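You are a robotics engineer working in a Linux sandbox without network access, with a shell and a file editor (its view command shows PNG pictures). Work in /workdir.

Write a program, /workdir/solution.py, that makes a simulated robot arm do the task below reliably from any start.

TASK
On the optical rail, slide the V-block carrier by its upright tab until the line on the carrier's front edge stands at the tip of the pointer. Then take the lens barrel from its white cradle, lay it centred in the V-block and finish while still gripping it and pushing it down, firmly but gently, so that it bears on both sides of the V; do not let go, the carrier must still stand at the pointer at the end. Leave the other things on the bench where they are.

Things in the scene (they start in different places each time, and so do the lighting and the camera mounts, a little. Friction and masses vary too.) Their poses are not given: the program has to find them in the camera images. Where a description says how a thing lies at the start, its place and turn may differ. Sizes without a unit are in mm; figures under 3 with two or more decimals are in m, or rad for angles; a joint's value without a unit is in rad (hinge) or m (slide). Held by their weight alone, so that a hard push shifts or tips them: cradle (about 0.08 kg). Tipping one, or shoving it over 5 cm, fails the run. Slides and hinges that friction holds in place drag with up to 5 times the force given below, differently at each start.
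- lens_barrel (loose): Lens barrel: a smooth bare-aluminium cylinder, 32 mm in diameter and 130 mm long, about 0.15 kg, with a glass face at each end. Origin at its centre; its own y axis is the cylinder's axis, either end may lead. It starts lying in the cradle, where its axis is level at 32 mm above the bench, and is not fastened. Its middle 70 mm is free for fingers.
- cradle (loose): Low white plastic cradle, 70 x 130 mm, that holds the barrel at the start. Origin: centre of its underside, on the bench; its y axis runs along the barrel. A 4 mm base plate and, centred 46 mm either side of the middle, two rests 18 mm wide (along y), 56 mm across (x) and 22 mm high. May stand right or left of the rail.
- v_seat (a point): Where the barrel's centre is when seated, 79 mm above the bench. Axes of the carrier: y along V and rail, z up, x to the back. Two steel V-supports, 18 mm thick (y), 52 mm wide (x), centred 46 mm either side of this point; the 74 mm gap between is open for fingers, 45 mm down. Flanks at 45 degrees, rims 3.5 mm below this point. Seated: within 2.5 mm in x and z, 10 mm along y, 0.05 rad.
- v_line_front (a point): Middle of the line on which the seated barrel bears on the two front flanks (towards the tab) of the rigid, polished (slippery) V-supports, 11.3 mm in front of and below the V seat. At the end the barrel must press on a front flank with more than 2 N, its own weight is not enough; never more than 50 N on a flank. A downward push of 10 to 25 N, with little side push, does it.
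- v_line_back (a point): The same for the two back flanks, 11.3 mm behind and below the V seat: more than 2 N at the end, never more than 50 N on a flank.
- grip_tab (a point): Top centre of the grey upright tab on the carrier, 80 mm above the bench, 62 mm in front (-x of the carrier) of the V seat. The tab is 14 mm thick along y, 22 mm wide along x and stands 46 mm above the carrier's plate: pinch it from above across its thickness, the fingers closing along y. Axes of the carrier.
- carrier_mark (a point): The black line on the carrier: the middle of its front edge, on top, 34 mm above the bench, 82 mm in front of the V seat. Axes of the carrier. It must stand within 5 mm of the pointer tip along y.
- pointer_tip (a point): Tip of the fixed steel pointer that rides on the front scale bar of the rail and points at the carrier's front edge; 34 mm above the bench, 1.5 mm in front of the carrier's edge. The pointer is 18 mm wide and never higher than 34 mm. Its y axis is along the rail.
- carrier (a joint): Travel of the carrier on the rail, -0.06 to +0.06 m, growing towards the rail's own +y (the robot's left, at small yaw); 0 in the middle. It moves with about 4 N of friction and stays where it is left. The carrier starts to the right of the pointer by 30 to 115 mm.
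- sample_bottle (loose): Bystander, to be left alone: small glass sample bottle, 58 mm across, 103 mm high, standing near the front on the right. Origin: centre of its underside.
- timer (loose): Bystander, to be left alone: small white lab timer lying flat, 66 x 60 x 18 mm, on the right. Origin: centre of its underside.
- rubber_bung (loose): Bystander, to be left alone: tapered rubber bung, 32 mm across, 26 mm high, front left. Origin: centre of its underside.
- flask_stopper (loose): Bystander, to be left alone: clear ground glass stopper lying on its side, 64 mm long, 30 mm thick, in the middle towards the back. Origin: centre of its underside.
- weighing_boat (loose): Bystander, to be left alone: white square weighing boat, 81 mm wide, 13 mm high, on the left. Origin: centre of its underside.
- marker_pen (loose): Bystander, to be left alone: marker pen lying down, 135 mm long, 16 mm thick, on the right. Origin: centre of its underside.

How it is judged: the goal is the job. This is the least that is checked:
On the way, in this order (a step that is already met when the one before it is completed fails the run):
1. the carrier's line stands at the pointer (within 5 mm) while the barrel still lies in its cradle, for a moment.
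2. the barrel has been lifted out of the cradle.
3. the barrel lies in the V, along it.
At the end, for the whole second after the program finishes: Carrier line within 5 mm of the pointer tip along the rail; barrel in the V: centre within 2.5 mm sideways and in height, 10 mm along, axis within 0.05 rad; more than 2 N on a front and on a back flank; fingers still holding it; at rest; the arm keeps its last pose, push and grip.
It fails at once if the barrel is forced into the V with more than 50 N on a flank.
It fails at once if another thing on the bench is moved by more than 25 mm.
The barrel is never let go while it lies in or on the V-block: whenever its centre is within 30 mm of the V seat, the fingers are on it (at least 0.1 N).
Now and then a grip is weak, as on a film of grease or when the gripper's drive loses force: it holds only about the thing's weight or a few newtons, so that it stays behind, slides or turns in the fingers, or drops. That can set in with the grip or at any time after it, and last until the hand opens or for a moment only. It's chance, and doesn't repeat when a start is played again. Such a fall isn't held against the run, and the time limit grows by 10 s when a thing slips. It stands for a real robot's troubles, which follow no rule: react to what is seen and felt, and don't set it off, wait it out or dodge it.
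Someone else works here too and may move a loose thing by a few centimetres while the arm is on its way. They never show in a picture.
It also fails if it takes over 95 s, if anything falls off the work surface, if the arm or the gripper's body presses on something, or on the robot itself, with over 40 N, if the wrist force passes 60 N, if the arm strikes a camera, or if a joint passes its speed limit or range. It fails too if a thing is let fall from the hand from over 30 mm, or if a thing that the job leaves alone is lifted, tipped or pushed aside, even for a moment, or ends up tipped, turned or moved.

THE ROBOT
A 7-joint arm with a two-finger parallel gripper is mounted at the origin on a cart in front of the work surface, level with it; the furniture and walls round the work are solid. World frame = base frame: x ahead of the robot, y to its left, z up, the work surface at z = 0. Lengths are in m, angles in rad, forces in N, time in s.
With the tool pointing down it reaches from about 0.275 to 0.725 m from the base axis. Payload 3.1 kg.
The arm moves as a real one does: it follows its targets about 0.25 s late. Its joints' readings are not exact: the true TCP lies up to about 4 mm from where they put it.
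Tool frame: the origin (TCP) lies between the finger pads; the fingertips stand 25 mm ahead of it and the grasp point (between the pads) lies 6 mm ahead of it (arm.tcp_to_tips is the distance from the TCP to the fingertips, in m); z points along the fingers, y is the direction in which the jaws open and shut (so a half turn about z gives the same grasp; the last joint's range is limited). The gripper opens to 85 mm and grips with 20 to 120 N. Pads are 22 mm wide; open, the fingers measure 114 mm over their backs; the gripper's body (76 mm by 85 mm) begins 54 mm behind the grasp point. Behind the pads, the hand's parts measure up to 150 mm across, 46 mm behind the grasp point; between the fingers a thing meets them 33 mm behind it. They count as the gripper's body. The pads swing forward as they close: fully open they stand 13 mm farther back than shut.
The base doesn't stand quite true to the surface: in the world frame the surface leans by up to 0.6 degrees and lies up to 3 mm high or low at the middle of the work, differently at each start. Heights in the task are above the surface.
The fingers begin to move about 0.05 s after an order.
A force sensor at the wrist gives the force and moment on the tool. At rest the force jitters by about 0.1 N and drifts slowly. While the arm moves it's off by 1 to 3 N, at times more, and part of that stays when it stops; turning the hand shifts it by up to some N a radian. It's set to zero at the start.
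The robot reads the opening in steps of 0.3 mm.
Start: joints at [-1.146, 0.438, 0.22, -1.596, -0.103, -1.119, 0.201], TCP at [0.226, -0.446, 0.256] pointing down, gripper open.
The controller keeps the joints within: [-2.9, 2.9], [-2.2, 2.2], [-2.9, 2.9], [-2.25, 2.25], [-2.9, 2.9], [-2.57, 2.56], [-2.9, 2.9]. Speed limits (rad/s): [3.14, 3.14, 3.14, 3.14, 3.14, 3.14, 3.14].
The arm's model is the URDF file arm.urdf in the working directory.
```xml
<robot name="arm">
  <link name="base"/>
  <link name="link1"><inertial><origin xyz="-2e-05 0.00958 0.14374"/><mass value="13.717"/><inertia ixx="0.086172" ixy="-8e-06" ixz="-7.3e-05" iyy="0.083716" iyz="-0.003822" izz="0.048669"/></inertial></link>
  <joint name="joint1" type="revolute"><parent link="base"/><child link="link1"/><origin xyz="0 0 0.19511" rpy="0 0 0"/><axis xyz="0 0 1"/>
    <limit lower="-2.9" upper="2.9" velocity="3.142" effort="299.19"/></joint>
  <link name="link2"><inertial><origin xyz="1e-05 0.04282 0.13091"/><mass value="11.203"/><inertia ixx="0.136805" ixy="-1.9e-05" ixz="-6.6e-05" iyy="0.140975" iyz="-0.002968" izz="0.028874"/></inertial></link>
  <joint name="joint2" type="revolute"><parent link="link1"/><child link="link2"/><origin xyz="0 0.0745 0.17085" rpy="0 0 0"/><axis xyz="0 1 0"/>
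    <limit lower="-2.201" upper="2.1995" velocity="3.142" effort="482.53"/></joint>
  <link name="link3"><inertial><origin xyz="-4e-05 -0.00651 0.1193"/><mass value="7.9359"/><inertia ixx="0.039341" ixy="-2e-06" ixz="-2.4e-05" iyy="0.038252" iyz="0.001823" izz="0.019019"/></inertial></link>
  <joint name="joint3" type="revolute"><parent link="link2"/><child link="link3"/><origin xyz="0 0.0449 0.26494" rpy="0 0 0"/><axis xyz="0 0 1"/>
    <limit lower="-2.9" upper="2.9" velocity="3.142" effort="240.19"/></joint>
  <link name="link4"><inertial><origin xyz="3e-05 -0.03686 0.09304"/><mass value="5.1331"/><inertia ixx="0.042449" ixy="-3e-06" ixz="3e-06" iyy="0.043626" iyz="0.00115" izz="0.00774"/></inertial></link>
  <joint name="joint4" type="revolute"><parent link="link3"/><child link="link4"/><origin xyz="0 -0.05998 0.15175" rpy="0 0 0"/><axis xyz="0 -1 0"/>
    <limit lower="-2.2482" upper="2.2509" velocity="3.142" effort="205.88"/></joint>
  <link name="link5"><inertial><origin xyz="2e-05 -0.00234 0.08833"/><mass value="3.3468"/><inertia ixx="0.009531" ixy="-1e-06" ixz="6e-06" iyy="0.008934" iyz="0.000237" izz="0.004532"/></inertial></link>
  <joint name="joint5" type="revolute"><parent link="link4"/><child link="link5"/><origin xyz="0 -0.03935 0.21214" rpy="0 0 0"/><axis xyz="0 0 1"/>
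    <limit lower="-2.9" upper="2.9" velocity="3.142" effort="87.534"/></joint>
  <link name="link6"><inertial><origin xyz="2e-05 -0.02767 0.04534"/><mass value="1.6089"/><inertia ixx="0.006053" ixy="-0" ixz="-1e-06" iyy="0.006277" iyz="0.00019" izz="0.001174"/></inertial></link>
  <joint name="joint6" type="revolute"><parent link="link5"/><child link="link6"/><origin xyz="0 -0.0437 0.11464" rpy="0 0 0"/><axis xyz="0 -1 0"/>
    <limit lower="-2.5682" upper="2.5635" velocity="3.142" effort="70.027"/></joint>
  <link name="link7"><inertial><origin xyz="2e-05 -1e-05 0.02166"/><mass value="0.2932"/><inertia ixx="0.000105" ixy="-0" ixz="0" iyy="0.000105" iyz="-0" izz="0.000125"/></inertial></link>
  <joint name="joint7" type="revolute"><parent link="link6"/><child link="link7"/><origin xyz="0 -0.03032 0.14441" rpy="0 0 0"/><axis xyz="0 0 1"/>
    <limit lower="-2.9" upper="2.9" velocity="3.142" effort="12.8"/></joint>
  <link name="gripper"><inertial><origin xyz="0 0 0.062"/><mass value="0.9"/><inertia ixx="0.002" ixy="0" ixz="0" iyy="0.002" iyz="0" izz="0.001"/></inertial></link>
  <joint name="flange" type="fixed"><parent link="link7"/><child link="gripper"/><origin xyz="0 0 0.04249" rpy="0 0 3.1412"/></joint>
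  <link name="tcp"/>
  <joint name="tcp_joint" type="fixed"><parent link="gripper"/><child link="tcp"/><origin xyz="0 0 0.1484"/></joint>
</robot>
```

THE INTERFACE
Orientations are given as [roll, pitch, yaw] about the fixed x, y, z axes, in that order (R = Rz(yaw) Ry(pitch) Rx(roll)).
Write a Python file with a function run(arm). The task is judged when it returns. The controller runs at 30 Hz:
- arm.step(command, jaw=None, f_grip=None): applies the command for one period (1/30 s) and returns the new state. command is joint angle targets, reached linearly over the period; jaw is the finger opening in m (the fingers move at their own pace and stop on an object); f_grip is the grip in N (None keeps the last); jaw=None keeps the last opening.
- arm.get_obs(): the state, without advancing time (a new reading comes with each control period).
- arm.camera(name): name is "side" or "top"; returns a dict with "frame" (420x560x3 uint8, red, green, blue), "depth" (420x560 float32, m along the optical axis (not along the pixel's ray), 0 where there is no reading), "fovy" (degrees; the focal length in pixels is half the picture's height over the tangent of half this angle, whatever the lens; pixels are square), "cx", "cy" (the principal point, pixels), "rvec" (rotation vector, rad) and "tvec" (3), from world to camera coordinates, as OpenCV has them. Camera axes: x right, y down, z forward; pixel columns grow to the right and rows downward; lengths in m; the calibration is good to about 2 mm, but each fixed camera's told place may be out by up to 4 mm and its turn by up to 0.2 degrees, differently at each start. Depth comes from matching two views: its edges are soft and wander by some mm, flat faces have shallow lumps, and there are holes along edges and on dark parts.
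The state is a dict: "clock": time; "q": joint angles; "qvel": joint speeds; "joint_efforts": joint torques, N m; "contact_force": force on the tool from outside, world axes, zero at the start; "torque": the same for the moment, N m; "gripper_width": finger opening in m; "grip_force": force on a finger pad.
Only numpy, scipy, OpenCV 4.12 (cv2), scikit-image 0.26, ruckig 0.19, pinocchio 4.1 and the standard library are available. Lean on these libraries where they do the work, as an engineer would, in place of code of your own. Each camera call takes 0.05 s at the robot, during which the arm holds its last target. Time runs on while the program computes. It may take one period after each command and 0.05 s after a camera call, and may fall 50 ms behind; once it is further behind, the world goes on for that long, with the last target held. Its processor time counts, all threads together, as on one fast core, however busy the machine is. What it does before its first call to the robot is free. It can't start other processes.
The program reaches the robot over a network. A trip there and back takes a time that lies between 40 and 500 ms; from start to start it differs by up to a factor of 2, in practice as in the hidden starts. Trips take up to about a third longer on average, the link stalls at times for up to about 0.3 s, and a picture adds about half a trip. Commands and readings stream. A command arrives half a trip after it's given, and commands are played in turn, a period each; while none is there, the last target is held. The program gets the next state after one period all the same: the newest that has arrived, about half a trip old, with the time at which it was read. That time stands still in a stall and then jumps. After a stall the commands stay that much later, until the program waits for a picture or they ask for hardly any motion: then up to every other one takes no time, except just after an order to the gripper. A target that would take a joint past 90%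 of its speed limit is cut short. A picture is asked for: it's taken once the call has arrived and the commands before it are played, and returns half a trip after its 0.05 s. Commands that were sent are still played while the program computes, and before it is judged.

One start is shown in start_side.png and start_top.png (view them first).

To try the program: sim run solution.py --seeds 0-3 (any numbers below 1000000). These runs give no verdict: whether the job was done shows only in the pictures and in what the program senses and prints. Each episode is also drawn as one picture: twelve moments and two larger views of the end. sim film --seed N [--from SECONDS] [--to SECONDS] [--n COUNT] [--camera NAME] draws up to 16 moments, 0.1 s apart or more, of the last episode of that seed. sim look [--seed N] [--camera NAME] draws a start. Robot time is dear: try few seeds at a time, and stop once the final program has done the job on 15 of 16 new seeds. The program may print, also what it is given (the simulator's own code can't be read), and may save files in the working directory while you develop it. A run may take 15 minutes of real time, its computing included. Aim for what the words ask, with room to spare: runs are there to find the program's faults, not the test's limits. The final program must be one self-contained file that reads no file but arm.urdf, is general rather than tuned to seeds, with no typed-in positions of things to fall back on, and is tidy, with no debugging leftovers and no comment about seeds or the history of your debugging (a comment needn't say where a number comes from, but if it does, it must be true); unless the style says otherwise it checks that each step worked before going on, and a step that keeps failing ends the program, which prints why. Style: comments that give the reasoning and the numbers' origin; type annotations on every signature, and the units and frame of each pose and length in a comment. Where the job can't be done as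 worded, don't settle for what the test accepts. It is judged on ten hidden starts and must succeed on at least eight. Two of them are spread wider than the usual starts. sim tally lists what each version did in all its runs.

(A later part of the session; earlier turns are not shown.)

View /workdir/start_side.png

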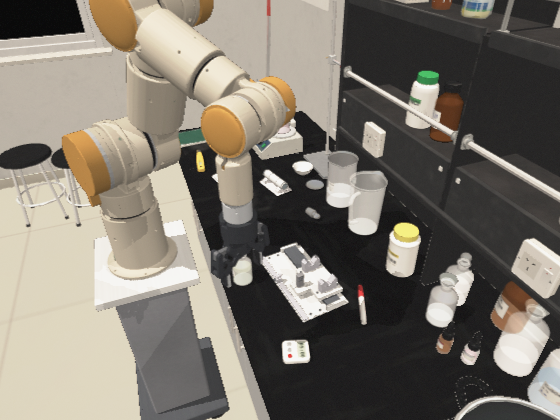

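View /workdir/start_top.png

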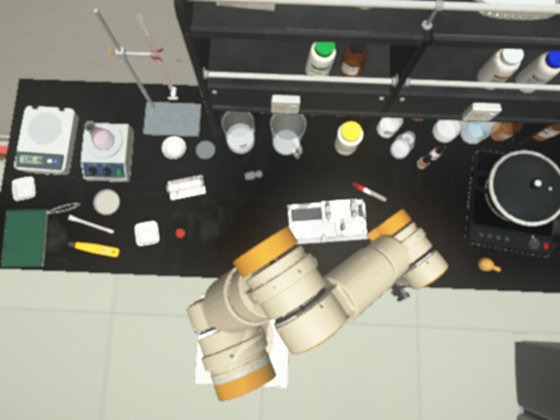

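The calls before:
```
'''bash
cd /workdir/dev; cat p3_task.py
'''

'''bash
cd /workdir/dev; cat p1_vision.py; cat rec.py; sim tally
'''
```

```text


# ---------------------------------------------------------------------------------------------------
# The job
# ---------------------------------------------------------------------------------------------------

TRIES = 4
TIME_LIMIT = 95.0         # s
CARRIER_TOLERANCE = 0.003  # m, of the 5 mm that the task allows
BARREL_TOLERANCE = 0.004  # m along the V, of the 10 mm that the task allows
FEEL_OPENING = 0.050      # m; leaves 16 mm either side of the pointer for the cameras' and the arm's errors
CARRY_HEIGHT = 0.16       # m, of the TCP; the barrel passes 35 mm above the sample bottle
LIGHT_GRIP = 20.0         # N
FIRM_GRIP = 45.0          # N; holds the push, yet lets the V turn a tilted barrel level between the pads
HARD_GRIP = 100.0         # N, once the pads have slipped
PUSH = 18.0               # N, in the middle of the 10 to 25 N that the task asks for
SENSOR_HEIGHT = 0.19      # m from the grasp point up to the point about which the wrist reads moments (measured)


class Job:
    """The steps of the task, and what has been learnt about the bench."""

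    def __init__(self, robot: Robot) -> None:
        self.robot = robot
        self.top, self.side = self.survey()
        self.bare_rail = self.top  # the last top picture before a pick
        self.rail, self.rail_from_side = locate_rail(self.top, self.side)
        self.post: Array | None = None  # middle of the pointer's post by touch; world by the arm's readings, m
        self.cradle: Array | None = None  # tool pose at which the barrel was taken from its cradle
        self.unseen: Array | None = None  # world place (m) where the barrel could not be seen under the hand
        self.lifted = False  # whether the barrel has been taken up since the hand last opened

        # World offset (m) from where the top camera has things to where the arm finds them. Across the side
        # camera's line of sight the two cameras are equally good; along the rail, touch will improve on it.
        sight = self.rail[:2] - self.side.eye[:2]
        across = np.array([sight[1], -sight[0], 0]) / np.linalg.norm(sight)
        self.offset = across * (across[:2] @ (self.rail_from_side - self.rail)[:2]) / 2
        self.axes = rail_frame(self.rail)[:3, :3]  # the rail's x, y and z as columns
        self.along = self.axes[:, 1]

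    def survey(self) -> tuple[Picture, Picture]:
        """The top and the side picture, with the arm out of the way."""
        self.robot.stand_aside()
        return self.robot.look("top"), self.robot.look("side")

    def over_rail(self, x: float, y: float, z: float, turn: float = 0.0) -> Array:
        """Tool pose with the TCP at a point of the rail frame (m); at `turn` 0 rad the jaws close along the rail."""
        return hand_down(apply(rail_frame(self.rail), (x, y, z)) + self.offset, self.rail[2] + turn)

    def rail_y(self, point: Array) -> float:
        """Rail y (m) of a world point (m) given by the arm's readings."""
        return float((point - self.over_rail(0, 0, 0)[:3, 3]) @ self.along)

    @property
    def pointer(self) -> float:
        """Rail y (m) of the pointer: by touch if it has been felt, else by the side camera."""
        return float(self.rail[4]) if self.post is None else self.rail_y(self.post)

    def tall_things(self) -> Array:
        """World points (m) of the last survey that stand high enough to meet the wide part of the hand."""
        points = np.vstack([self.top.points.reshape(-1, 3), self.side.points.reshape(-1, 3)])
        return points[(points[:, 2] > 0.06) & (points[:, 2] < 0.25) & (points[:, 0] > AREA_X[0])]

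    # --- the carrier ---

    def feel(self) -> tuple[float, Array]:
        """Close the fingers until the first of them touches; the arm stands still, so 1.5 N is felt for sure.

        Returns which finger it was (+1 or -1 along the rail) and the world position (m) of its pad.
        """
        robot = self.robot
        robot.grip = LIGHT_GRIP
        robot.tare()
        if robot.close(0.004, 0.018,
                       lambda: abs(robot.wrench(1)[:3] @ self.along) > 1.5 or robot.state["grip_force"] > 1.0):
            raise Mishap("there was nothing between the fingers")
        finger = float(np.sign(robot.wrench(1)[:3] @ self.along))
        return finger, robot.tcp[:3, 3] + self.along * finger * robot.width / 2

    def gauge_post(self) -> Array | None:
        """Feel both flanks of the pointer's post. Its middle (world, m), or None if they do not make sense."""
        robot = self.robot
        finger, first = self.feel()
        robot.open(min(robot.width + 0.016, FEEL_OPENING))
        # With the hand 3 mm past the middle, the other finger is the first to touch.
        shift = (first - robot.target[:3, 3]) @ self.along - finger * (POINTER_WIDTH / 2 - 0.003)
        if not robot.creep(shifted(robot.target, shift * self.along), 0.012, 4.0):
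            return None
        other, second = self.feel()
        # Its top plate is narrower than the post; anything wider means that a fingertip has scraped the scale bar.
        if other == finger or finger * (first - second) @ self.along > POINTER_WIDTH + 0.002:
            return None
        return (first + second) / 2

    def touch_pointer(self) -> None:
        """Find the pointer's post by touch, if there is room for the hand."""
        robot = self.robot
        # The pads cover the post and keep 7 mm from the carrier's edge. The tips go half way between the scale
        # bar (11 mm) and the pointer's top (34 mm), as the bench and the arm together may be 10 mm out in height.
        goal = self.over_rail(-0.100, self.pointer, 0.022 + TIPS)
        points = self.tall_things()
        in_front = points[(points - goal[:3, 3]) @ self.axes[:, 0] < -0.01]
        if clearance(in_front, goal, FEEL_OPENING) > 0.008:
            robot.jaw = FEEL_OPENING
            robot.travel(shifted(goal, 0.018 * Z))
            for _ in range(2):
                robot.tare()
                if not robot.creep(goal, 0.012, 4.0, linger=0.3):
                    break
                try:
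                    self.post = self.gauge_post()
                    goal = shifted(goal, 0.005 * Z)  # for another try, clear of the scale bar
                except Mishap:
                    goal = shifted(goal, -0.005 * Z)  # the fingers closed above the pointer
                robot.open(FEEL_OPENING)
                if self.post is not None:
                    break
            robot.move(at_height(robot.target, TAB_TOP + TIPS + 0.015), 0.2)
        if self.post is None:
            print("The pointer could not be felt; going by the camera.")

    def slide_carrier(self) -> None:
        """Pinch the tab, slide the carrier to the pointer and let go."""
        robot = self.robot
        goal = self.over_rail(TAB_X, self.rail[3], TAB_TOP - 0.018 + TIPS)
        above = shifted(goal, 0.030 * Z)
        robot.jaw = FEEL_OPENING
        if np.linalg.norm(robot.target[:2, 3] - goal[:2, 3]) < 0.2:
            robot.move(above, 0.2)
        else:
            robot.travel(above)
        try:
            robot.tare()
            if not robot.creep(goal, 0.025, 5.0, linger=0.3):
                raise Mishap("a finger landed on the tab")

            # The top camera places the carrier on the rail to about 2 mm, so the tab ties the arm to the rail.
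            finger, pad = self.feel()
            tab = self.rail_y(pad) - finger * TAB_THICKNESS / 2
            centred = shifted(robot.target, (tab - self.rail_y(robot.target[:3, 3])) * self.along)
            self.offset = self.offset + (tab - self.rail[3]) * self.along

            # Closing off centre could jam the carrier against its end stop.
            robot.open(robot.width + 0.004)
            robot.move(centred, 0.03)
            robot.tare()
            self.drag_tab()
        finally:
            robot.halt()
            robot.wait(0.2)
            robot.open(FEEL_OPENING)

    def drag_tab(self) -> None:
        """With the fingers at the tab, bring it to the pointer.

        The sticking joints try to take the hand a few mm off the rail's line. So the tab is only nipped, which
        lets the pads slip over it, and the hand gives way to any force across the rail.
        """
        robot = self.robot
        robot.grip = FIRM_GRIP  # not reached at this opening, but keeps the drag from forcing the fingers apart
        robot.close(TAB_THICKNESS - 0.0002, 0.04)
        robot.wait(0.2)
        sense = np.sign(self.pointer - self.rail_y(robot.tcp[:3, 3]))
        speed = 0.0  # m/s
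        for _ in range(round(10.0 / PERIOD)):
            to_go = sense * (self.pointer - self.rail_y(robot.tcp[:3, 3]))
            if to_go < 0.0004:
                return
            force = robot.wrench()[:3] @ self.axes
            if np.linalg.norm(force) > 45:  # the carrier drags with 20 N at most
                raise Mishap("the carrier jammed")
            # Brake as the target nears the pointer. Under load the arm stops up to 8 mm behind its target, so
            # go on slowly until the readings are there too.
            lead = sense * (self.pointer - self.rail_y(robot.target[:3, 3]))
            wanted = max(min(3.0 * lead, 0.045), np.clip(1.5 * to_go, 0.002, 0.006))
            speed = min(wanted, speed + 0.04 * PERIOD)
            velocity = np.clip(0.0003 * force, -0.005, 0.005)
            velocity[1] = sense * speed
            robot.send(shifted(robot.target, self.axes @ velocity * PERIOD * robot.fresh))
        raise Mishap("the carrier stuck short of the pointer")

    def carrier_error(self) -> float:
        """Rail y (m) from the pointer to the carrier in the last survey; updates the carrier's place."""
        fit = ModelFit(self.top, rail_scene, [self.rail])
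        self.rail = fit.refine(fit.scan(self.rail, 3, np.arange(-TRAVEL, TRAVEL + 0.001, 0.006)),
                               (0, 0, 0, 0.0012, 0), 8)
        return float(self.rail[3] - self.pointer)

    def align_carrier(self) -> None:
        """Slide the carrier until the top camera agrees that it stands at the pointer."""
        for _ in range(TRIES):
            try:
                self.slide_carrier()
            except Mishap as mishap:
                print(f"Sliding the carrier: {mishap}.")
            self.top, self.side = self.survey()
            error = self.carrier_error()
            print(f"The carrier stands {error * 1000:+.1f} mm from the pointer "
                  f"({(self.rail[3] - self.rail[4]) * 1000:+.1f} mm by the cameras alone).")
            if abs(error) < CARRIER_TOLERANCE:
                self.bare_rail = self.top
                return
        raise Failure("the carrier could not be brought to the pointer")

    # --- the barrel ---

    def holding(self) -> bool:
        """Whether the fingers are a barrel's width apart; they sink 2 mm into their pads."""
        return abs(self.robot.width - 2 * BARREL_RADIUS) < 0.006

    def check_held(self) -> None:
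        """Raise a Mishap if the barrel has left the fingers."""
        if not self.holding():
            raise Mishap("the barrel is not in the fingers")

    def grip_is_weak(self) -> bool:
        """Whether the fingers press with much less than the ordered force."""
        return self.robot.state["grip_force"] < 0.6 * FIRM_GRIP

    def check_grip(self) -> None:
        """Raise a Mishap unless the barrel is in the fingers and firmly gripped."""
        self.check_held()
        if self.grip_is_weak():
            raise Mishap("the grip is weak")

    def plan_grasp(self, barrel: Barrel) -> tuple[Array, float]:
        """Tool pose and finger opening (m) for a barrel. It is round, so the hand may lean away from a neighbour."""
        # On a flat surface the tips, 19 mm past the grasp point, have to stay above the barrel's underside.
        centre = barrel.centre + self.offset + (0.007 * Z if barrel.cradled is None else 0)
        points = self.tall_things()
        local = apply(np.linalg.inv(pose(centre, barrel.yaw)), points)
        points = points[np.hypot(local[:, 0], local[:, 2]) > 0.03]
        # Either end may lead; a half turn keeps the last joint within its range.
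        yaw = barrel.yaw - np.pi * (barrel.yaw - np.arctan2(centre[1], centre[0]) > 1.2)
        options = []
        for lean, opening in ((0, 0.064), (0, 0.052), (0.15, 0.052), (-0.15, 0.052), (0.3, 0.052), (-0.3, 0.052)):
            tool = pose(centre, yaw, pitch=lean) @ hand_down(GRASP * Z, np.pi / 2)
            gap = clearance(points, tool, opening)
            if gap > 0.010:
                return tool, opening
            options.append((gap, tool, opening))
        return max(options, key=lambda option: option[0])[1:]

    def approach(self, barrel: Barrel) -> Array:
        """Bring the open hand to just above the barrel and return the tool pose to grip it in.

        Someone may move the cradle meanwhile, so the side camera looks again from there, under the hand.
        """
        robot = self.robot
        grasp, robot.jaw = self.plan_grasp(barrel)
        back_off = pose(-0.045 * Z)
        seen = None if barrel.cradled is None else track_barrel(self.side, barrel.cradled)
        robot.travel(grasp @ back_off)
        if seen is None:
            return grasp
        for _ in range(TRIES):
            robot.settle(0.002)
            now = track_barrel(robot.look("side"), seen, hand_scene(robot.tcp, robot.width))
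            if now is None:
                if self.unseen is not None and np.linalg.norm(self.unseen - barrel.centre) < 0.008:
                    return grasp  # a second survey found it in the same place: it is only hidden
                self.unseen = barrel.centre
                raise Mishap("the barrel is not to be seen under the hand")
            change = now - seen
            if np.linalg.norm(change[:2]) < 0.008 and abs(change[2]) < 0.05:
                return grasp
            print(f"The barrel has been moved by {np.linalg.norm(change[:2]) * 1000:.0f} mm.")
            seen, barrel = now, Barrel(barrel.centre + np.append(change[:2], 0), barrel.yaw + change[2], now)
            grasp, robot.jaw = self.plan_grasp(barrel)
            robot.move(grasp @ back_off, 0.12)
        raise Mishap("the barrel does not stay put")

    def pick(self) -> None:
        """Find the barrel, grip it by its middle and lift it."""
        robot = self.robot
        barrel = locate_barrel(self.top, self.side, self.rail, self.bare_rail)
        grasp = self.approach(barrel)
        robot.tare()
        if not (robot.creep(grasp @ pose(-0.010 * Z), 0.025, 5.0) and robot.creep(grasp, 0.012, 5.0, linger=0.3)):
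            # Near the goal it is only the ground. Closing swings the tips 5 mm forward, so make room for that.
            too_high = robot.target[2, 3] > grasp[2, 3] + 0.008
            robot.move(robot.target @ pose(-(0.03 if too_high else 0.006) * Z), 0.15)
            if too_high:
                raise Mishap("a finger landed on something beside the barrel")
        self.grip_barrel()
        self.lifted = True
        if barrel.cradled is not None:
            self.cradle = grasp
        robot.move(at_height(robot.target, CARRY_HEIGHT), 0.16, lambda: not self.holding())
        self.check_grip()

    def grip_barrel(self) -> None:
        """Close on the barrel, slowly so as not to knock the cradle; after a weak grip, open and close once more."""
        robot = self.robot
        robot.grip = FIRM_GRIP
        for retry in (False, True):
            if retry:
                print("The grip is weak; gripping again.")
                robot.open(FEEL_OPENING)
            robot.close(2 * BARREL_RADIUS - 0.006, 0.05)
            robot.jaw = 0.0
            robot.wait(0.5)
            self.check_held()
            if not self.grip_is_weak():
                return
        raise Mishap("the grip stays weak")

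    def press(self) -> None:
        """From first contact, let the barrel slide down into the V, until it bears evenly and is at rest.

        Caught on one flank it is pushed sideways with 0.6 of the push or more, and on one support it gives a
        moment of the push times 46 mm; both are steered to nothing.
        """
        robot = self.robot
        start = robot.tcp[:3, 3]
        steady = 0.0  # s
        for _ in range(round(16.0 / PERIOD)):
            self.check_held()
            load = robot.wrench(3)
            force = load[:3] @ self.axes
            moment = load[3:] @ self.axes[:, 0] - SENSOR_HEIGHT * force[1]  # N m, about rail x at the barrel
            centred = abs(force[0]) < 0.25 * force[2]
            level = abs(moment) < 0.6 * SUPPORT_Y * force[2]

            # Down a 45 degree flank the hand goes as far sideways as down. More than that, with the barrel on
            # both supports, is the pads sliding over it: grip harder, and give up before it runs off their ends.
            gone = (robot.tcp[:3, 3] - start) @ self.axes
            slip = -gone[2] - abs(gone[0])  # m
            if slip > 0.004 and level:
                robot.grip = HARD_GRIP
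            if slip > 0.007 and robot.tcp[2, 3] < SEAT_HEIGHT + GRASP - 0.006:
                raise Mishap("the grip does not hold the push")

            if centred and level and abs(force[2] - PUSH) < 4.0:
                steady += PERIOD * robot.fresh
                if steady > 0.6:
                    return
                robot.wait(PERIOD)
                continue
            steady = 0.0
            # m/s per N. Steering sideways can add to the push when a joint sticks, so an excess is shed first.
            gains = (0, 0.0001, 0.0003) if force[2] > PUSH + 4.0 else (0 if centred else 0.0003, 0.0001, 0.00016)
            velocity = np.clip(gains * (force - PUSH * Z), -0.0025, 0.0025)
            target = shifted(robot.target, self.axes @ velocity * PERIOD * robot.fresh)
            if not level and force[2] > PUSH / 2:
                turn = np.sign(moment) * 0.02 * PERIOD * robot.fresh  # rad
                target[:3, :3] = pin.exp3(self.axes[:, 0] * turn) @ target[:3, :3]
            robot.send(target)
        raise Mishap("the barrel did not settle in the V")

    def set_down(self) -> None:
        """Lower the barrel, from 12 mm or less above the V, until it touches; then press it home."""
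        if self.robot.creep(at_height(self.robot.target, SEAT_HEIGHT + GRASP - 0.022), 0.006, 2.5):
            self.check_held()
            raise Mishap("the barrel did not meet the V")
        self.press()

    def place(self) -> None:
        """Carry the barrel to the V, seat it, and see that it is centred and the carrier still in place."""
        robot = self.robot
        seat = self.over_rail(0, self.rail[3], SEAT_HEIGHT + GRASP, np.pi / 2)
        seen_seat = rail_frame(self.rail_from_side) @ pose((0, self.rail[3], SEAT_HEIGHT))
        robot.move(at_height(seat, CARRY_HEIGHT), 0.35, lambda: not self.holding())
        robot.settle(0.003)
        self.check_grip()
        if not held_level(robot.look("side"), at_height(seen_seat, CARRY_HEIGHT - GRASP)):
            raise Mishap("the barrel has turned or slid in the fingers")

        # A barrel that has slipped may hang up to 35 mm lower, so the guard starts there.
        robot.move(shifted(seat, 0.035 * Z), 0.1)
        robot.tare()
        if robot.creep(shifted(seat, 0.009 * Z), 0.012, 2.5):
            self.set_down()
        else:
            self.press()

        for _ in range(TRIES):
            side = robot.look("side")
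            moved = carrier_shift(self.side, side, seen_seat)
            if abs(moved) > CARRIER_TOLERANCE + 0.001:
                raise Mishap(f"the carrier has moved by {moved * 1000:+.0f} mm")
            offset = seated_offset(side, seen_seat)
            if offset is None or abs(offset) < BARREL_TOLERANCE:
                self.press()
                print("The barrel's end is not to be seen; it is centred by reckoning." if offset is None else
                      f"The barrel lies {offset * 1000:+.1f} mm from the middle of the V-block.")
                return
            print(f"The barrel lies {offset * 1000:+.1f} mm off; lifting it to centre it.")
            goal = shifted(robot.target, -offset * self.along)
            if abs(self.rail_y(goal[:3, 3]) - self.rail[3]) > 0.020:  # the pads meet the supports at 26 mm
                raise Mishap("the barrel is held too far from its middle")
            height = robot.tcp[2, 3] + 0.007
            robot.move(at_height(robot.target, height), 0.02)
            robot.settle(0.002)
            robot.move(at_height(goal, height), 0.03)
            robot.tare()
            self.set_down()
        raise Mishap("the barrel could not be centred")

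    def put_back(self) -> None:
        """Lay a barrel that is still held back in its cradle; in the V it must never be let go."""
        robot = self.robot
        if self.cradle is None or robot.state["clock"] > TIME_LIMIT - 30:  # a fresh pick and place takes 30 s
            raise Failure("there is no time or no place to grip the barrel afresh")
        robot.move(at_height(robot.target, CARRY_HEIGHT), 0.16, lambda: not self.holding())
        robot.move(at_height(self.cradle, CARRY_HEIGHT), 0.35, lambda: not self.holding())
        if self.holding():
            robot.move(shifted(self.cradle, 0.04 * Z), 0.15)
            robot.grip = LIGHT_GRIP  # a tilted barrel then turns level as it lands
            robot.tare()
            robot.creep(shifted(self.cradle, -0.007 * Z), 0.015, 5.0, linger=0.3)  # it may have slid up the pads

    def seat_barrel(self) -> None:
        """Pick and place, starting afresh after a slip or a drop."""
        robot = self.robot
        for _ in range(TRIES):
            try:
                self.pick()
                self.place()
                return
            except Mishap as mishap:
                print(f"Starting afresh: {mishap}.")
            if self.lifted and self.holding():
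                self.put_back()
            self.lifted = False
            robot.open(max(robot.jaw, FEEL_OPENING))
            self.top, self.side = self.survey()
            if abs(self.carrier_error()) > CARRIER_TOLERANCE + 0.001:
                self.align_carrier()
        raise Failure(f"the barrel was not seated in {TRIES} tries")


def run(arm: Any) -> None:
    """Do the job, or print why it could not be done."""
    robot = Robot(arm)
    try:
        job = Job(robot)
        job.touch_pointer()
        job.align_carrier()
        job.seat_barrel()
    except Failure as failure:
        print(f"Stopped: {failure}.")
        return
    force = robot.wrench(6)[:3] @ job.axes
    print(f"Done: pushing down with {force[2]:.1f} N and sideways with {force[0]:+.1f} N.")
```

```text
"""Slide the V-block carrier to the pointer, then seat the lens barrel in the V and hold it down.

The cameras resolve only 3 to 5 mm a pixel and are told their places to some mm, so they are used to
get close and to check; the last millimetres are found by touch:
  1. Fit a solid model of the rail, and one of the barrel in its cradle, to both colour pictures.
  2. Touch the fixed pointer with a finger, to learn where it is by the arm's own reckoning.
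  3. Pinch the tab and slide it to that place; the arm's position error is nearly the same at both.
  4. Look at the barrel again from just above it, pick it up and carry it over the V.
  5. Lower it under force control, and check by touch and by eye that it is seated and centred.

Units are m, rad, N and s. Frames:
  world:  the arm's base; x ahead, y left, z up.
  rail:   origin on the bench below the V seat at mid travel; x to the back, y along the rail, z up.
  barrel: origin at its centre, y along its axis.
  tool:   origin at the TCP; z along the fingers, y across the jaws.
A "pose" is a 4 x 4 matrix that takes points of its frame (m) to the world.
"""
from __future__ import annotations

from collections import deque
from dataclasses import dataclass
from typing import Any, Callable, Sequence

import cv2
import numpy as np
import pinocchio as pin
from scipy.spatial.transform import Rotation

Array = np.ndarray
X, Y, Z = np.eye(3)

# Sizes from the task description, m; x in the rail frame, heights above the bench.
BARREL_RADIUS = 0.016
BARREL_LENGTH = 0.130
CRADLED_HEIGHT = 0.032
SEAT_HEIGHT = 0.079
SUPPORT_Y = 0.046
TAB_X, TAB_TOP, TAB_THICKNESS = -0.062, 0.080, 0.014
POINTER_WIDTH = 0.018
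TRAVEL = 0.060
TIPS = 0.025   # from the TCP to the shut fingertips
GRASP = 0.006  # from the TCP to the grasp point

# The part of the bench that is searched, world x and y in m: from its front edge to the shelf, and
# sideways as far as the arm reaches.
AREA_X, AREA_Y = (0.22, 0.74), (-0.68, 0.68)


class Failure(Exception):
    """The job cannot go on; the message says why."""


class Mishap(Failure):
    """A step went wrong in a way that a fresh look and another try may mend."""


def pose(position: Sequence[float] = (0, 0, 0), yaw: float = 0.0, roll: float = 0.0, pitch: float = 0.0) -> Array:
    """Pose from a position (m) and turns (rad) about the fixed x, y and z axes of the parent frame."""
    matrix = np.eye(4)
    matrix[:3, :3] = pin.rpy.rpyToMatrix(float(roll), float(pitch), float(yaw))
    matrix[:3, 3] = position
    return matrix


def apply(frame: Array, points: Array | Sequence[float]) -> Array:
    """Points (m) of a frame, expressed in its parent."""
    return np.asarray(points) @ frame[:3, :3].T + frame[:3, 3]


def shifted(frame: Array, offset: Array) -> Array:
    """A pose moved by an offset in world axes, m."""
    return pose(offset) @ frame


# ---------------------------------------------------------------------------------------------------
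# Solid models
# ---------------------------------------------------------------------------------------------------

@dataclass
class Solid:
    """A polyhedron in its own frame."""
    corners: Array       # (n, 3), m
    faces: list[Array]   # corner indices of each face
    normals: Array       # outward, one for each face
    anchors: Array       # a point of each face, m


Scene = list[tuple[Solid, Array]]  # solids with their poses, in drawing order: far ones first


def prism(outline: Array | Sequence[tuple[float, float]], axis: int, low: float, high: float) -> Solid:
    """An anticlockwise outline in the other two axes, extruded along `axis`; lengths in mm."""
    ring = np.array(outline, float) / 1000
    n = len(ring)
    corners = np.vstack([np.insert(ring, axis, end / 1000, axis=1) for end in (low, high)])
    edges = np.roll(ring, -1, axis=0) - ring
    sides = np.insert(edges[:, ::-1] * [1, -1], axis, 0, axis=1)
    faces = [np.array([i, (i + 1) % n, (i + 1) % n + n, i + n]) for i in range(n)] + [np.arange(n), np.arange(n) + n]
    normals = np.vstack([sides, -np.eye(3)[axis], np.eye(3)[axis]])
    return Solid(corners, faces, normals, corners[[face[0] for face in faces]])


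def box(x0: float, x1: float, y0: float, y1: float, z0: float, z1: float) -> Solid:
    """An upright box from its bounds in mm."""
    return prism([(x0, y0), (x1, y0), (x1, y1), (x0, y1)], 2, z0, z1)


def disc(outline: Array, y: float) -> Solid:
    """A single face at `y` that looks away from y = 0, from its outline in x and z; lengths in mm."""
    corners = np.insert(outline, 1, y, axis=1) / 1000
    return Solid(corners, [np.arange(len(corners))], np.sign(y) * Y[None], corners[:1])


# Rail frame, mm. What the task does not give was measured by fitting this model to camera pictures.
# Both cameras look from above, the side camera from -y as well, which sets the drawing order.
V_OUTLINE = [(26, 34), (26, 68), (19.1, 75.5), (0, 56.4), (-19.1, 75.5), (-26, 68), (-26, 34)]
RAIL_BED = [box(-102, 42.5, -140, 140, 0, 4),    # base plate
            box(-28, 28, 133, 140, 4, 20),       # far end stop
            box(-20, 20, -133, 133, 4, 17),      # dark rail
            box(-102, -89, -140, 140, 4, 11)]    # scale bar
NEAR_STOP = box(-28, 28, -140, -133, 4, 20)
CARRIER_PLATE = [box(-40, 40, -65, 65, 8, 34), box(-82, -40, -22, 22, 6, 34)]
CARRIER_TOP = [prism(V_OUTLINE, 1, 37, 55), box(-73, -51, -7, 7, 34, 80), prism(V_OUTLINE, 1, -55, -37)]
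POINTER = [box(-106, -90.5, -9, 9, 11, 28),
           prism([(-106, -6), (-90.5, -6), (-83.5, 0), (-90.5, 6), (-106, 6)], 2, 28, 34)]

# Barrel frame, mm; twelve facets stand in for the cylinder and its shading.
FACET_ANGLES = (np.arange(12) + 0.5) * np.pi / 6
CIRCLE = np.c_[np.cos(FACET_ANGLES), np.sin(FACET_ANGLES)]
BARREL = [prism(16.3 * CIRCLE, 1, -65, 65), disc(13 * CIRCLE, -65), disc(13 * CIRCLE, 65)]  # tube, glass faces
CRADLE = [box(-35, 35, -65, 65, -32, -28), box(-28, 28, 37, 55, -28, -10), box(-28, 28, -55, -37, -28, -10)]


def rail_frame(rail: Array) -> Array:
    """Pose of the rail from (world x m, world y m, yaw rad, the carrier's and the pointer's rail y m)."""
    return pose((rail[0], rail[1], 0), rail[2])


def rail_scene(rail: Array) -> Scene:
    """The rail with its carrier and pointer; parameters as for rail_frame."""
    base = rail_frame(rail)
    carrier, pointer = base @ pose(rail[3] * Y), base @ pose(rail[4] * Y)
    groups = ((RAIL_BED, base), (CARRIER_PLATE, carrier), ([NEAR_STOP], base), (POINTER, pointer),
              (CARRIER_TOP, carrier))
    return [(solid, frame) for solids, frame in groups for solid in solids]


def hand_scene(tool: Array, opening: float) -> Scene:
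    """A generous outline of the hand at a tool pose and finger opening (m), to mask what it hides."""
    pad = opening * 500  # mm from the middle
    finger = np.array([(pad - 2, -14), (0, -27), (0, -90), (72, -90), (72, -42), (pad + 22, -12), (pad + 15, 27),
                       (pad - 2, 27)])
    solids = prism(finger, 0, -18, 18), prism(finger[::-1] * [-1, 1], 0, -18, 18), box(-40, 40, -44, 44, -250, -46)
    return [(solid, tool) for solid in solids]


def cradled_scene(barrel: Array) -> Scene:
    """The barrel in its cradle, from (world x m, world y m, yaw rad, the cradle's shift along it m)."""
    frame = pose((barrel[0], barrel[1], CRADLED_HEIGHT), barrel[2])
    return [(solid, frame @ pose(barrel[3] * Y)) for solid in CRADLE] + [(solid, frame) for solid in BARREL]


# ---------------------------------------------------------------------------------------------------
# Pictures
# ---------------------------------------------------------------------------------------------------

CELL = 0.004  # m, side of a cell of the plan views: about a pixel of the top camera
GRID = np.stack(np.meshgrid(np.arange(*AREA_X, CELL), np.arange(*AREA_Y, CELL), indexing="ij"), axis=-1)


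class Picture:
    """One camera shot, with its depth turned into world points."""

    def __init__(self, name: str, shot: dict[str, Any]) -> None:
        self.colour = shot["frame"].astype(np.float32)
        self.grey = (255 * (self.colour / 255) ** 2.2).mean(axis=2)  # linear light, in which edges blur evenly
        self.blur = 0.8 if name == "top" else 0.45  # px; the top camera is the softer one
        self.focal = self.grey.shape[0] / 2 / np.tan(np.radians(shot["fovy"]) / 2)  # px
        self.principal = np.array([shot["cx"], shot["cy"]])  # px
        self.rotation = cv2.Rodrigues(np.asarray(shot["rvec"], float))[0]  # world to camera
        self.eye = -self.rotation.T @ np.asarray(shot["tvec"], float)  # world, m
        self.points = self._levelled_points(shot["depth"])  # world, m; NaN in holes

    def _levelled_points(self, depth: Array) -> Array:
        """World points (m), slid along their rays so that the bench is at z = 0; raw, it is up to 15 mm off."""
        pixels = np.stack(np.meshgrid(np.arange(depth.shape[1]), np.arange(depth.shape[0])), axis=-1)
        rays = np.dstack([(pixels - self.principal) / self.focal, np.ones(depth.shape)]) @ self.rotation
        spans = rays * np.where(depth > 0, depth, np.nan)[..., None]
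        points = self.eye + spans
        x, y, z = np.moveaxis(points, -1, 0)
        bench = points[(x > AREA_X[0]) & (x < AREA_X[1]) & (np.abs(y) < 0.5) & (np.abs(z) < 0.04)][::5]
        terms = np.c_[bench[:, :2], np.ones(len(bench))]
        plane = np.array([0, 0, np.median(bench[:, 2])])
        for band in (0.012, 0.008, 0.008):  # m
            near = np.abs(bench[:, 2] - terms @ plane) < band
            plane = np.linalg.lstsq(terms[near], bench[near, 2], rcond=None)[0]
        level = points[..., :2] @ plane[:2] + plane[2]
        return self.eye + spans * (self.eye[2] / (self.eye[2] - level))[..., None]

    def project(self, points: Array) -> Array:
        """Pixel (column, row) of world points, m."""
        local = (points - self.eye) @ self.rotation.T
        return local[..., :2] / local[..., 2:] * self.focal + self.principal

    def sample(self, image: Array, points: Array) -> Array:
        """The values of an image of this camera where it shows a list or a grid of world points, m."""
        pixels = self.project(points).astype(np.float32).reshape(len(points), -1, 2)
        return cv2.remap(image.astype(np.float32), pixels, None, cv2.INTER_LINEAR).reshape(points.shape[:-1])

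    def plan(self, image: Array, height: float) -> Array:
        """An image of this camera, resampled on GRID at a height (m) above the bench."""
        return self.sample(image, np.insert(GRID, 2, height, axis=-1))

    def bright(self) -> Array:
        """0 on the dark bench (grey levels up to about 15), 1 on metal and white plastic."""
        return np.clip((self.grey - 20) / 40, 0, 1)


def find_rectangle(plan: Array, size: tuple[float, float], yaws: Array, allowed: Array) -> tuple[float, Array]:
    """Where in a plan view a rectangle of `size` (its x, y in m) stands out most from a band round it.

    Returns the contrast (1 is perfect) and (world x m, world y m, yaw rad).
    """
    band = 0.020  # m
    half = np.array(size) / 2
    reach = int(np.ceil(np.hypot(*(half + band)) / CELL))
    offsets = np.moveaxis(np.mgrid[-reach:reach + 1, -reach:reach + 1], 0, -1) * CELL
    best = (-np.inf, np.zeros(3))
    for yaw in yaws:
        outside = (np.abs(offsets @ pose(yaw=yaw)[:2, :2]) - half).max(axis=-1)
        core, ring = outside <= 0, (outside > CELL) & (outside < band)
        kernel = (core / core.sum() - ring / ring.sum()).astype(np.float32)
        contrast = np.where(allowed, cv2.filter2D(plan, -1, kernel, borderType=cv2.BORDER_CONSTANT), -np.inf)
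        cell = np.unravel_index(np.argmax(contrast), contrast.shape)
        if contrast[cell] > best[0]:
            best = (float(contrast[cell]), np.append(GRID[cell], yaw))
    return best


class ModelFit:
    """Fits a scene's parameters to a picture by drawing it and comparing grey levels.

    Each face gets the grey that suits it best, so the lighting need not be known, and a Cauchy loss
    discounts shadows and neighbours. Using whole faces places things to a fraction of a pixel.
    """
    FINE = 5        # sub-pixels drawn along a pixel's side
    OUTLIER = 30.0  # grey levels, scale of the Cauchy loss

    def __init__(self, picture: Picture, scene: Callable[[Array], Scene], starts: Sequence[Array],
                 hidden: Scene = (), ceiling: float = 255.0) -> None:
        """Works on the part of the picture round `starts`, leaving out the pixels of the `hidden` solids.

        Greys above `ceiling` count as white; a low one wipes out the shadows that fall on white things.
        """
        self.picture, self.scene = picture, scene
        pixels = np.vstack([picture.project(apply(frame, solid.corners))
                            for start in starts for solid, frame in scene(start)])
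        self.low = np.maximum(pixels.min(axis=0).astype(int) - 8, 0)
        high = pixels.max(axis=0).astype(int) + 9
        self.grey = np.minimum(picture.grey[self.low[1]:high[1], self.low[0]:high[0]] * (255 / ceiling), 255)
        rows, columns = self.grey.shape
        self.pixel_of = (np.arange(rows * self.FINE) // self.FINE * columns)[:, None] \
            + np.arange(columns * self.FINE) // self.FINE
        self.open = self._shrink((self._labels(hidden) > 0).astype(np.float32)) < 0.05

    def _labels(self, scene: Scene) -> Array:
        """The number of the face seen at each sub-pixel; 0 for the background."""
        labels = np.zeros(self.pixel_of.shape, np.uint8)
        first = 1
        for solid, frame in scene:
            pixels = self.picture.project(apply(frame, solid.corners))
            fixed_point = np.round((((pixels - self.low) + 0.5) * self.FINE - 0.5) * 16).astype(np.int32)
            eye = (self.picture.eye - frame[:3, 3]) @ frame[:3, :3]
            for face in np.flatnonzero(((eye - solid.anchors) * solid.normals).sum(axis=1) > 0):
                cv2.fillPoly(labels, [fixed_point[solid.faces[face]]], int(first + face), shift=4)
            first += len(solid.faces)
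        return labels

    def _shrink(self, fine: Array) -> Array:
        """A sub-pixel image as the camera would see it, flattened."""
        image = cv2.resize(fine, self.grey.shape[::-1], interpolation=cv2.INTER_AREA)
        return cv2.GaussianBlur(image, (0, 0), self.picture.blur).ravel()

    def _shade(self, params: Array) -> tuple[Array, Array, Array, Array]:
        """Each face's share of each pixel, the greys by face number, the residuals, and the pixels that count."""
        labels = self._labels(self.scene(params))
        seen = np.union1d([0], np.flatnonzero(np.bincount(labels.ravel())))
        column = np.searchsorted(seen, np.arange(256))[labels]
        counts = np.bincount((self.pixel_of * len(seen) + column).ravel(), minlength=self.grey.size * len(seen))
        shares = counts.reshape(*self.grey.shape, -1).astype(np.float32) / self.FINE ** 2
        shares = cv2.GaussianBlur(shares, (0, 0), self.picture.blur).reshape(self.grey.size, -1)
        on_model = (shares[:, 0] < 0.9).reshape(self.grey.shape).astype(np.uint8)
        used = cv2.dilate(on_model, np.ones((5, 5))).ravel() * self.open
        weights, ridge, mid_grey = used.astype(np.float32), 0.05, 150.0
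        for _ in range(3):
            weighted = shares.T * weights
            greys = np.linalg.solve(weighted @ shares + ridge * np.eye(len(seen)),
                                    weighted @ self.grey.ravel() + ridge * mid_grey).clip(0, 270).astype(np.float32)
            residuals = self.grey.ravel() - shares @ greys
            weights = used / (1 + (residuals / self.OUTLIER) ** 2)
        table = np.full(256, mid_grey, np.float32)
        table[seen] = greys
        return shares, table, residuals, used

    def best(self, trials: Sequence[Array]) -> Array:
        """Whichever of these sets of parameters fits best."""
        shaded = [self._shade(trial)[2:] for trial in trials]
        common = np.any([used for _, used in shaded], axis=0)
        return trials[np.argmin([np.log1p((residuals[common] / self.OUTLIER) ** 2).sum() for residuals, _ in shaded])]

    def scan(self, params: Array, index: int, values: Array) -> Array:
        """The parameters, with one of them set to whichever of `values` fits best."""
        trials = np.tile(params, (len(values), 1))
        trials[:, index] = values
        return self.best(trials)

    def refine(self, params: Array, steps: Sequence[float], rounds: int) -> Array:
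        """Gauss-Newton. `steps` are the parameters' difference steps, about a third of a pixel; 0 holds one."""
        params = np.array(params, float)
        moves = np.diag(steps)[np.flatnonzero(steps)]
        for _ in range(rounds):
            shares, table, residuals, used = self._shade(params)
            slopes = [self._shrink(cv2.LUT(self._labels(self.scene(params + move)), table)
                                   - cv2.LUT(self._labels(self.scene(params - move)), table)) / 2 for move in moves]
            jacobian = np.column_stack([*slopes, shares])
            weighted = jacobian.T * (used / (1 + (residuals / self.OUTLIER) ** 2))
            damping = np.diag([300.0] * len(moves) + [0.05] * shares.shape[1])
            update = np.linalg.solve(weighted @ jacobian + damping, weighted @ residuals)[:len(moves)]
            params += update.clip(-3, 3) @ moves
            if np.abs(update).max() < 0.06:
                break
        return params


def locate_rail(top: Picture, side: Picture) -> tuple[Array, Array]:
    """The rail's parameters (see rail_frame) as the top camera has them, and as the side camera has them."""
    bed = RAIL_BED[0].corners
    everywhere = np.ones(GRID.shape[:2], bool)
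    contrast, (x, y, yaw) = find_rectangle(top.plan(top.bright(), 0.01), tuple(np.ptp(bed, axis=0)[:2]),
                                           np.arange(-0.7, 0.71, 0.05), everywhere)
    if contrast < 0.55:
        raise Failure("the rail is not to be seen")
    origin = apply(pose((x, y, 0), yaw), -bed.mean(axis=0))
    rail = np.array([origin[0], origin[1], yaw, 0, 0])
    fit = ModelFit(top, rail_scene, [rail])
    rail = fit.scan(rail, 3, np.arange(-TRAVEL, TRAVEL, 0.006))
    from_top = fit.refine(rail, (0.001, 0.001, 0.008, 0.0012, 0), 12)

    # The pointer is white on white from above; only the side camera sees its shaded flank.
    fit = ModelFit(side, rail_scene, [from_top])
    rail = fit.refine(from_top, (0.001, 0.0015, 0.008, 0, 0), 12)
    rail = fit.scan(rail, 4, np.arange(rail[3] + 0.015, TRAVEL + 0.012, 0.003))
    from_side = fit.refine(rail, (0.001, 0.0015, 0.008, 0.0015, 0.0015), 6)
    from_top[4] = from_side[4]
    return from_top, from_side


def barrel_evidence(picture: Picture) -> Array:
    """Plan view: 1 where something bright lies at a barrel's height (the pen, 16 mm thick, is too low)."""
    height = np.nan_to_num(picture.points[..., 2], nan=0.02)
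    raised = np.clip((height - 0.012) / 0.012, 0, 1) * (height < 0.065)
    return picture.plan(raised * picture.bright(), CRADLED_HEIGHT)


BARREL_PLAN = (2 * BARREL_RADIUS, BARREL_LENGTH)  # m
BARREL_CONTRAST = 0.5  # in find_rectangle; the cradled barrel gives about 0.8
BARREL_STEPS = (0.001, 0.0015, 0.02, 0)  # difference steps for cradled_scene


def track_barrel(side: Picture, expected: Array, hidden: Scene = ()) -> Array | None:
    """The cradled barrel (see cradled_scene) in the side camera; None if it is not within 80 mm of `expected`."""
    near = np.linalg.norm(GRID - expected[:2], axis=-1) < 0.08
    contrast, found = find_rectangle(barrel_evidence(side), BARREL_PLAN, expected[2] + np.arange(-0.6, 0.61, 0.05),
                                     near)
    if contrast < BARREL_CONTRAST:
        return None
    # Seen at a slant, the depth search is up to 25 mm out along the line of sight.
    sight = (found[:2] - side.eye[:2]) / np.linalg.norm(found[:2] - side.eye[:2])
    starts = [np.r_[found[:2] + shift * sight, found[2], expected[3]] for shift in np.arange(-0.03, 0.031, 0.005)]
    fit = ModelFit(side, cradled_scene, [expected, *starts], hidden, ceiling=55)
    return fit.best([fit.refine(start, BARREL_STEPS, 10) for start in (expected, fit.best(starts))])


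@dataclass
class Barrel:
    """The barrel lying at rest."""
    centre: Array          # world by the top camera, m
    yaw: float             # rad; at 0 its axis is along world y
    cradled: Array | None  # parameters of cradled_scene, or None if it is not properly in the cradle


def locate_barrel(top: Picture, side: Picture, rail: Array, earlier: Picture) -> Barrel:
    """Find the barrel in its cradle or, after a drop, on the bench or the rail.

    `earlier` is a top picture that shows the rail as it is now, but bare.
    """
    yaws = np.arange(-np.pi / 2, np.pi / 2, 0.07)
    local = apply(np.linalg.inv(rail_frame(rail)), np.insert(GRID, 2, 0, axis=-1))
    bed = RAIL_BED[0].corners
    beyond = np.maximum(bed.min(axis=0) - local, local - bed.max(axis=0))[..., :2].max(axis=-1)  # m
    evidence = (barrel_evidence(top) + barrel_evidence(side)) / 2
    contrast, found = find_rectangle(evidence, BARREL_PLAN, yaws, beyond > 0)
    off_rail = contrast >= BARREL_CONTRAST
    if not off_rail:
        rise = np.nan_to_num(top.points[..., 2] - earlier.points[..., 2], nan=0.01)
        contrast, found = find_rectangle(top.plan(np.clip(rise / 0.02, 0, 1), CRADLED_HEIGHT), BARREL_PLAN, yaws,
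                                         beyond < 0.05)
        if contrast < BARREL_CONTRAST:
            raise Mishap("the barrel is not to be seen")
    frame = pose((found[0], found[1], CRADLED_HEIGHT), found[2])
    along = np.linspace(-0.045, 0.045, 19)[:, None] * Y

    # The cradle's white plate shows on both sides of a barrel that lies in it.
    flanks = [top.sample(top.bright(), apply(frame, along + (x, 0, -0.028))).mean() for x in (-0.027, 0.027)]
    if off_rail and min(flanks) > 0.7:
        start = np.append(found, 0)
        fit = ModelFit(top, cradled_scene, [start])
        fitted = fit.refine(fit.refine(start, BARREL_STEPS, 12), (*BARREL_STEPS[:3], 0.0015), 8)
        if np.linalg.norm(fitted[:2] - found[:2]) < 0.02 and abs(fitted[2] - found[2]) < 0.15:
            return Barrel(np.append(fitted[:2], CRADLED_HEIGHT), fitted[2], fitted)

    # Otherwise depth must do. It blurs the crest, which reads about 10 mm above the axis rather than 16.
    crest = float(np.nanmedian(top.sample(top.points[..., 2], apply(frame, along))))
    height = max(crest - 0.010, BARREL_RADIUS)
    sight = frame[:3, 3] - top.eye
    return Barrel(top.eye + sight * (height - top.eye[2]) / sight[2], found[2], None)


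def held_level(side: Picture, expected: Array) -> bool:
    """Whether the half of the barrel that faces the side camera is about where its expected pose puts it."""
    x, y, z = np.moveaxis(apply(np.linalg.inv(expected), side.points), -1, 0)
    half = (np.abs(x) < 0.02) & (y > -0.065) & (y < -0.035) & (np.abs(z) < 0.045)
    return bool(half.sum() >= 5 and -0.018 < np.median(z[half]) < 0.030)  # level, it reads about +10 mm


def seated_offset(side: Picture, seat: Array) -> float | None:
    """How far (m) along the V the seated barrel is from a seat pose, or None if that cannot be seen.

    The hand's shadow spoils the greys here, but the glass end face is greener than the metal in any light.
    """
    red, green = side.colour[..., 0], side.colour[..., 1]
    tint = (green - red) / (green + red + 40)
    blobs = cv2.GaussianBlur(tint, (0, 0), 1.8) - cv2.GaussianBlur(tint, (0, 0), 4.0)  # the face is 6 to 8 px across
    offsets = np.arange(-0.035, 0.0351, 0.0005)
    response = side.sample(blobs, apply(seat, (offsets - BARREL_LENGTH / 2)[:, None] * Y))
    if response.max() < 0.004:
        return None
    return float(np.average(offsets, weights=np.maximum(response - 0.7 * response.max(), 0)))


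def carrier_shift(before: Picture, after: Picture, seat: Array) -> float:
    """How far (m) along the rail the carrier has moved between two side pictures; `seat` is its V seat's pose.

    Matches the patch round the dark tab, with light greys cut off so that the hand's shadow does not count.
    """
    patch = np.stack(np.meshgrid(np.linspace(-0.018, 0.018, 18) + TAB_X, -TAB_THICKNESS / 2,
                                 np.linspace(0.020, 0.090, 36) - SEAT_HEIGHT), axis=-1).reshape(-1, 3)
    reference = before.sample(np.minimum(before.grey, 110), apply(seat, patch))
    shifts = np.arange(-0.020, 0.0201, 0.0005)
    trials = after.sample(np.minimum(after.grey, 110), apply(seat, patch + shifts[:, None, None] * Y))
    return float(shifts[np.argmax(np.corrcoef(reference, trials)[0, 1:])])


def clearance(points: Array, tool: Array, opening: float) -> float:
    """The gap (m) between world points (m) and the hand at a tool pose and opening (m), or its straight way there."""
    x, y, z = apply(np.linalg.inv(tool), points).T
    behind = TIPS - z
    half_y = np.interp(behind, (0.035, 0.060), (opening / 2 + 0.016, 0.072))
    half_x = np.interp(behind, (0.060, 0.073), (0.020, 0.038))
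    gaps = np.sort(np.max([np.abs(x) - half_x, np.abs(y) - half_y, -behind], axis=0))
    return float(gaps[3]) if len(gaps) > 3 else np.inf  # the nearest few may be stray depth pixels


import pickle as _pk, time as _tm
class _Rec:
    def __init__(s,arm): s.a=arm;s.log=[];s.pics=[];s.tcp_to_tips=arm.tcp_to_tips
    def get_obs(s): return s.a.get_obs()
    def step(s,q,jaw=None,f_grip=None):
        o=s.a.step(q,jaw=jaw,f_grip=f_grip);s.log.append((np.array(q),jaw,f_grip,o));return o
    def camera(s,n):
        c=s.a.camera(n);s.pics.append((n,len(s.log),c));return c
_run=run
def run(arm):
    r=_Rec(arm)
    try:_run(r)
    finally:
        n=f'data/r{_tm.time_ns()%10**7}.pkl';_pk.dump((r.log,r.pics),open(n,'wb'));print(n)
version 1, dev/probe0.py: 1 runs, on seeds 0; peak wrist force 0 N, highest fall 0 mm, largest shift of a thing to be left alone 0 mm
version 2, dev/probe1.py: 8 runs, on seeds 0-7; peak wrist force 2 N, highest fall 0 mm, largest shift of a thing to be left alone 1 mm
version 3, dev/x.py: 2 runs, on seeds 0-1; peak wrist force 43 N, highest fall 0 mm, largest shift of a thing to be left alone 0 mm
version 4, dev/x.py: 4 runs, on seeds 2-5; peak wrist force 33 N, highest fall 0 mm, largest shift of a thing to be left alone 1 mm
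version 5, dev/x.py: 4 runs, on seeds 6-9; peak wrist force 38 N, highest fall 0 mm, largest shift of a thing to be left alone 0 mm
version 6, dev/x.py: 3 runs, on seeds 7,10-11; peak wrist force 46 N, highest fall 0 mm, largest shift of a thing to be left alone 0 mm
version 7, dev/f_bench.py: 1 runs, on seeds 0; peak wrist force 18 N, highest fall 108 mm, largest shift of a thing to be left alone 0 mm
version 8, dev/f_weakV.py: 1 runs, on seeds 11; peak wrist force 25 N, highest fall 0 mm, largest shift of a thing to be left alone 0 mm
version 9, dev/f_rail.py: 1 runs, on seeds 6; peak wrist force 21 N, highest fall 56 mm, largest shift of a thing to be left alone 0 mm
version 10, dev/f_weakV.py: 1 runs, on seeds 12; peak wrist force 19 N, highest fall 0 mm, largest shift of a thing to be left alone 0 mm
version 11, dev/f_behind.py: 1 runs, on seeds 13; peak wrist force 23 N, highest fall 0 mm, largest shift of a thing to be left alone 0 mm
version 12, dev/f_rail.py: 1 runs, on seeds 6; peak wrist force 15 N, highest fall 52 mm, largest shift of a thing to be left alone 0 mm
The program as it stands hasn't run.
```

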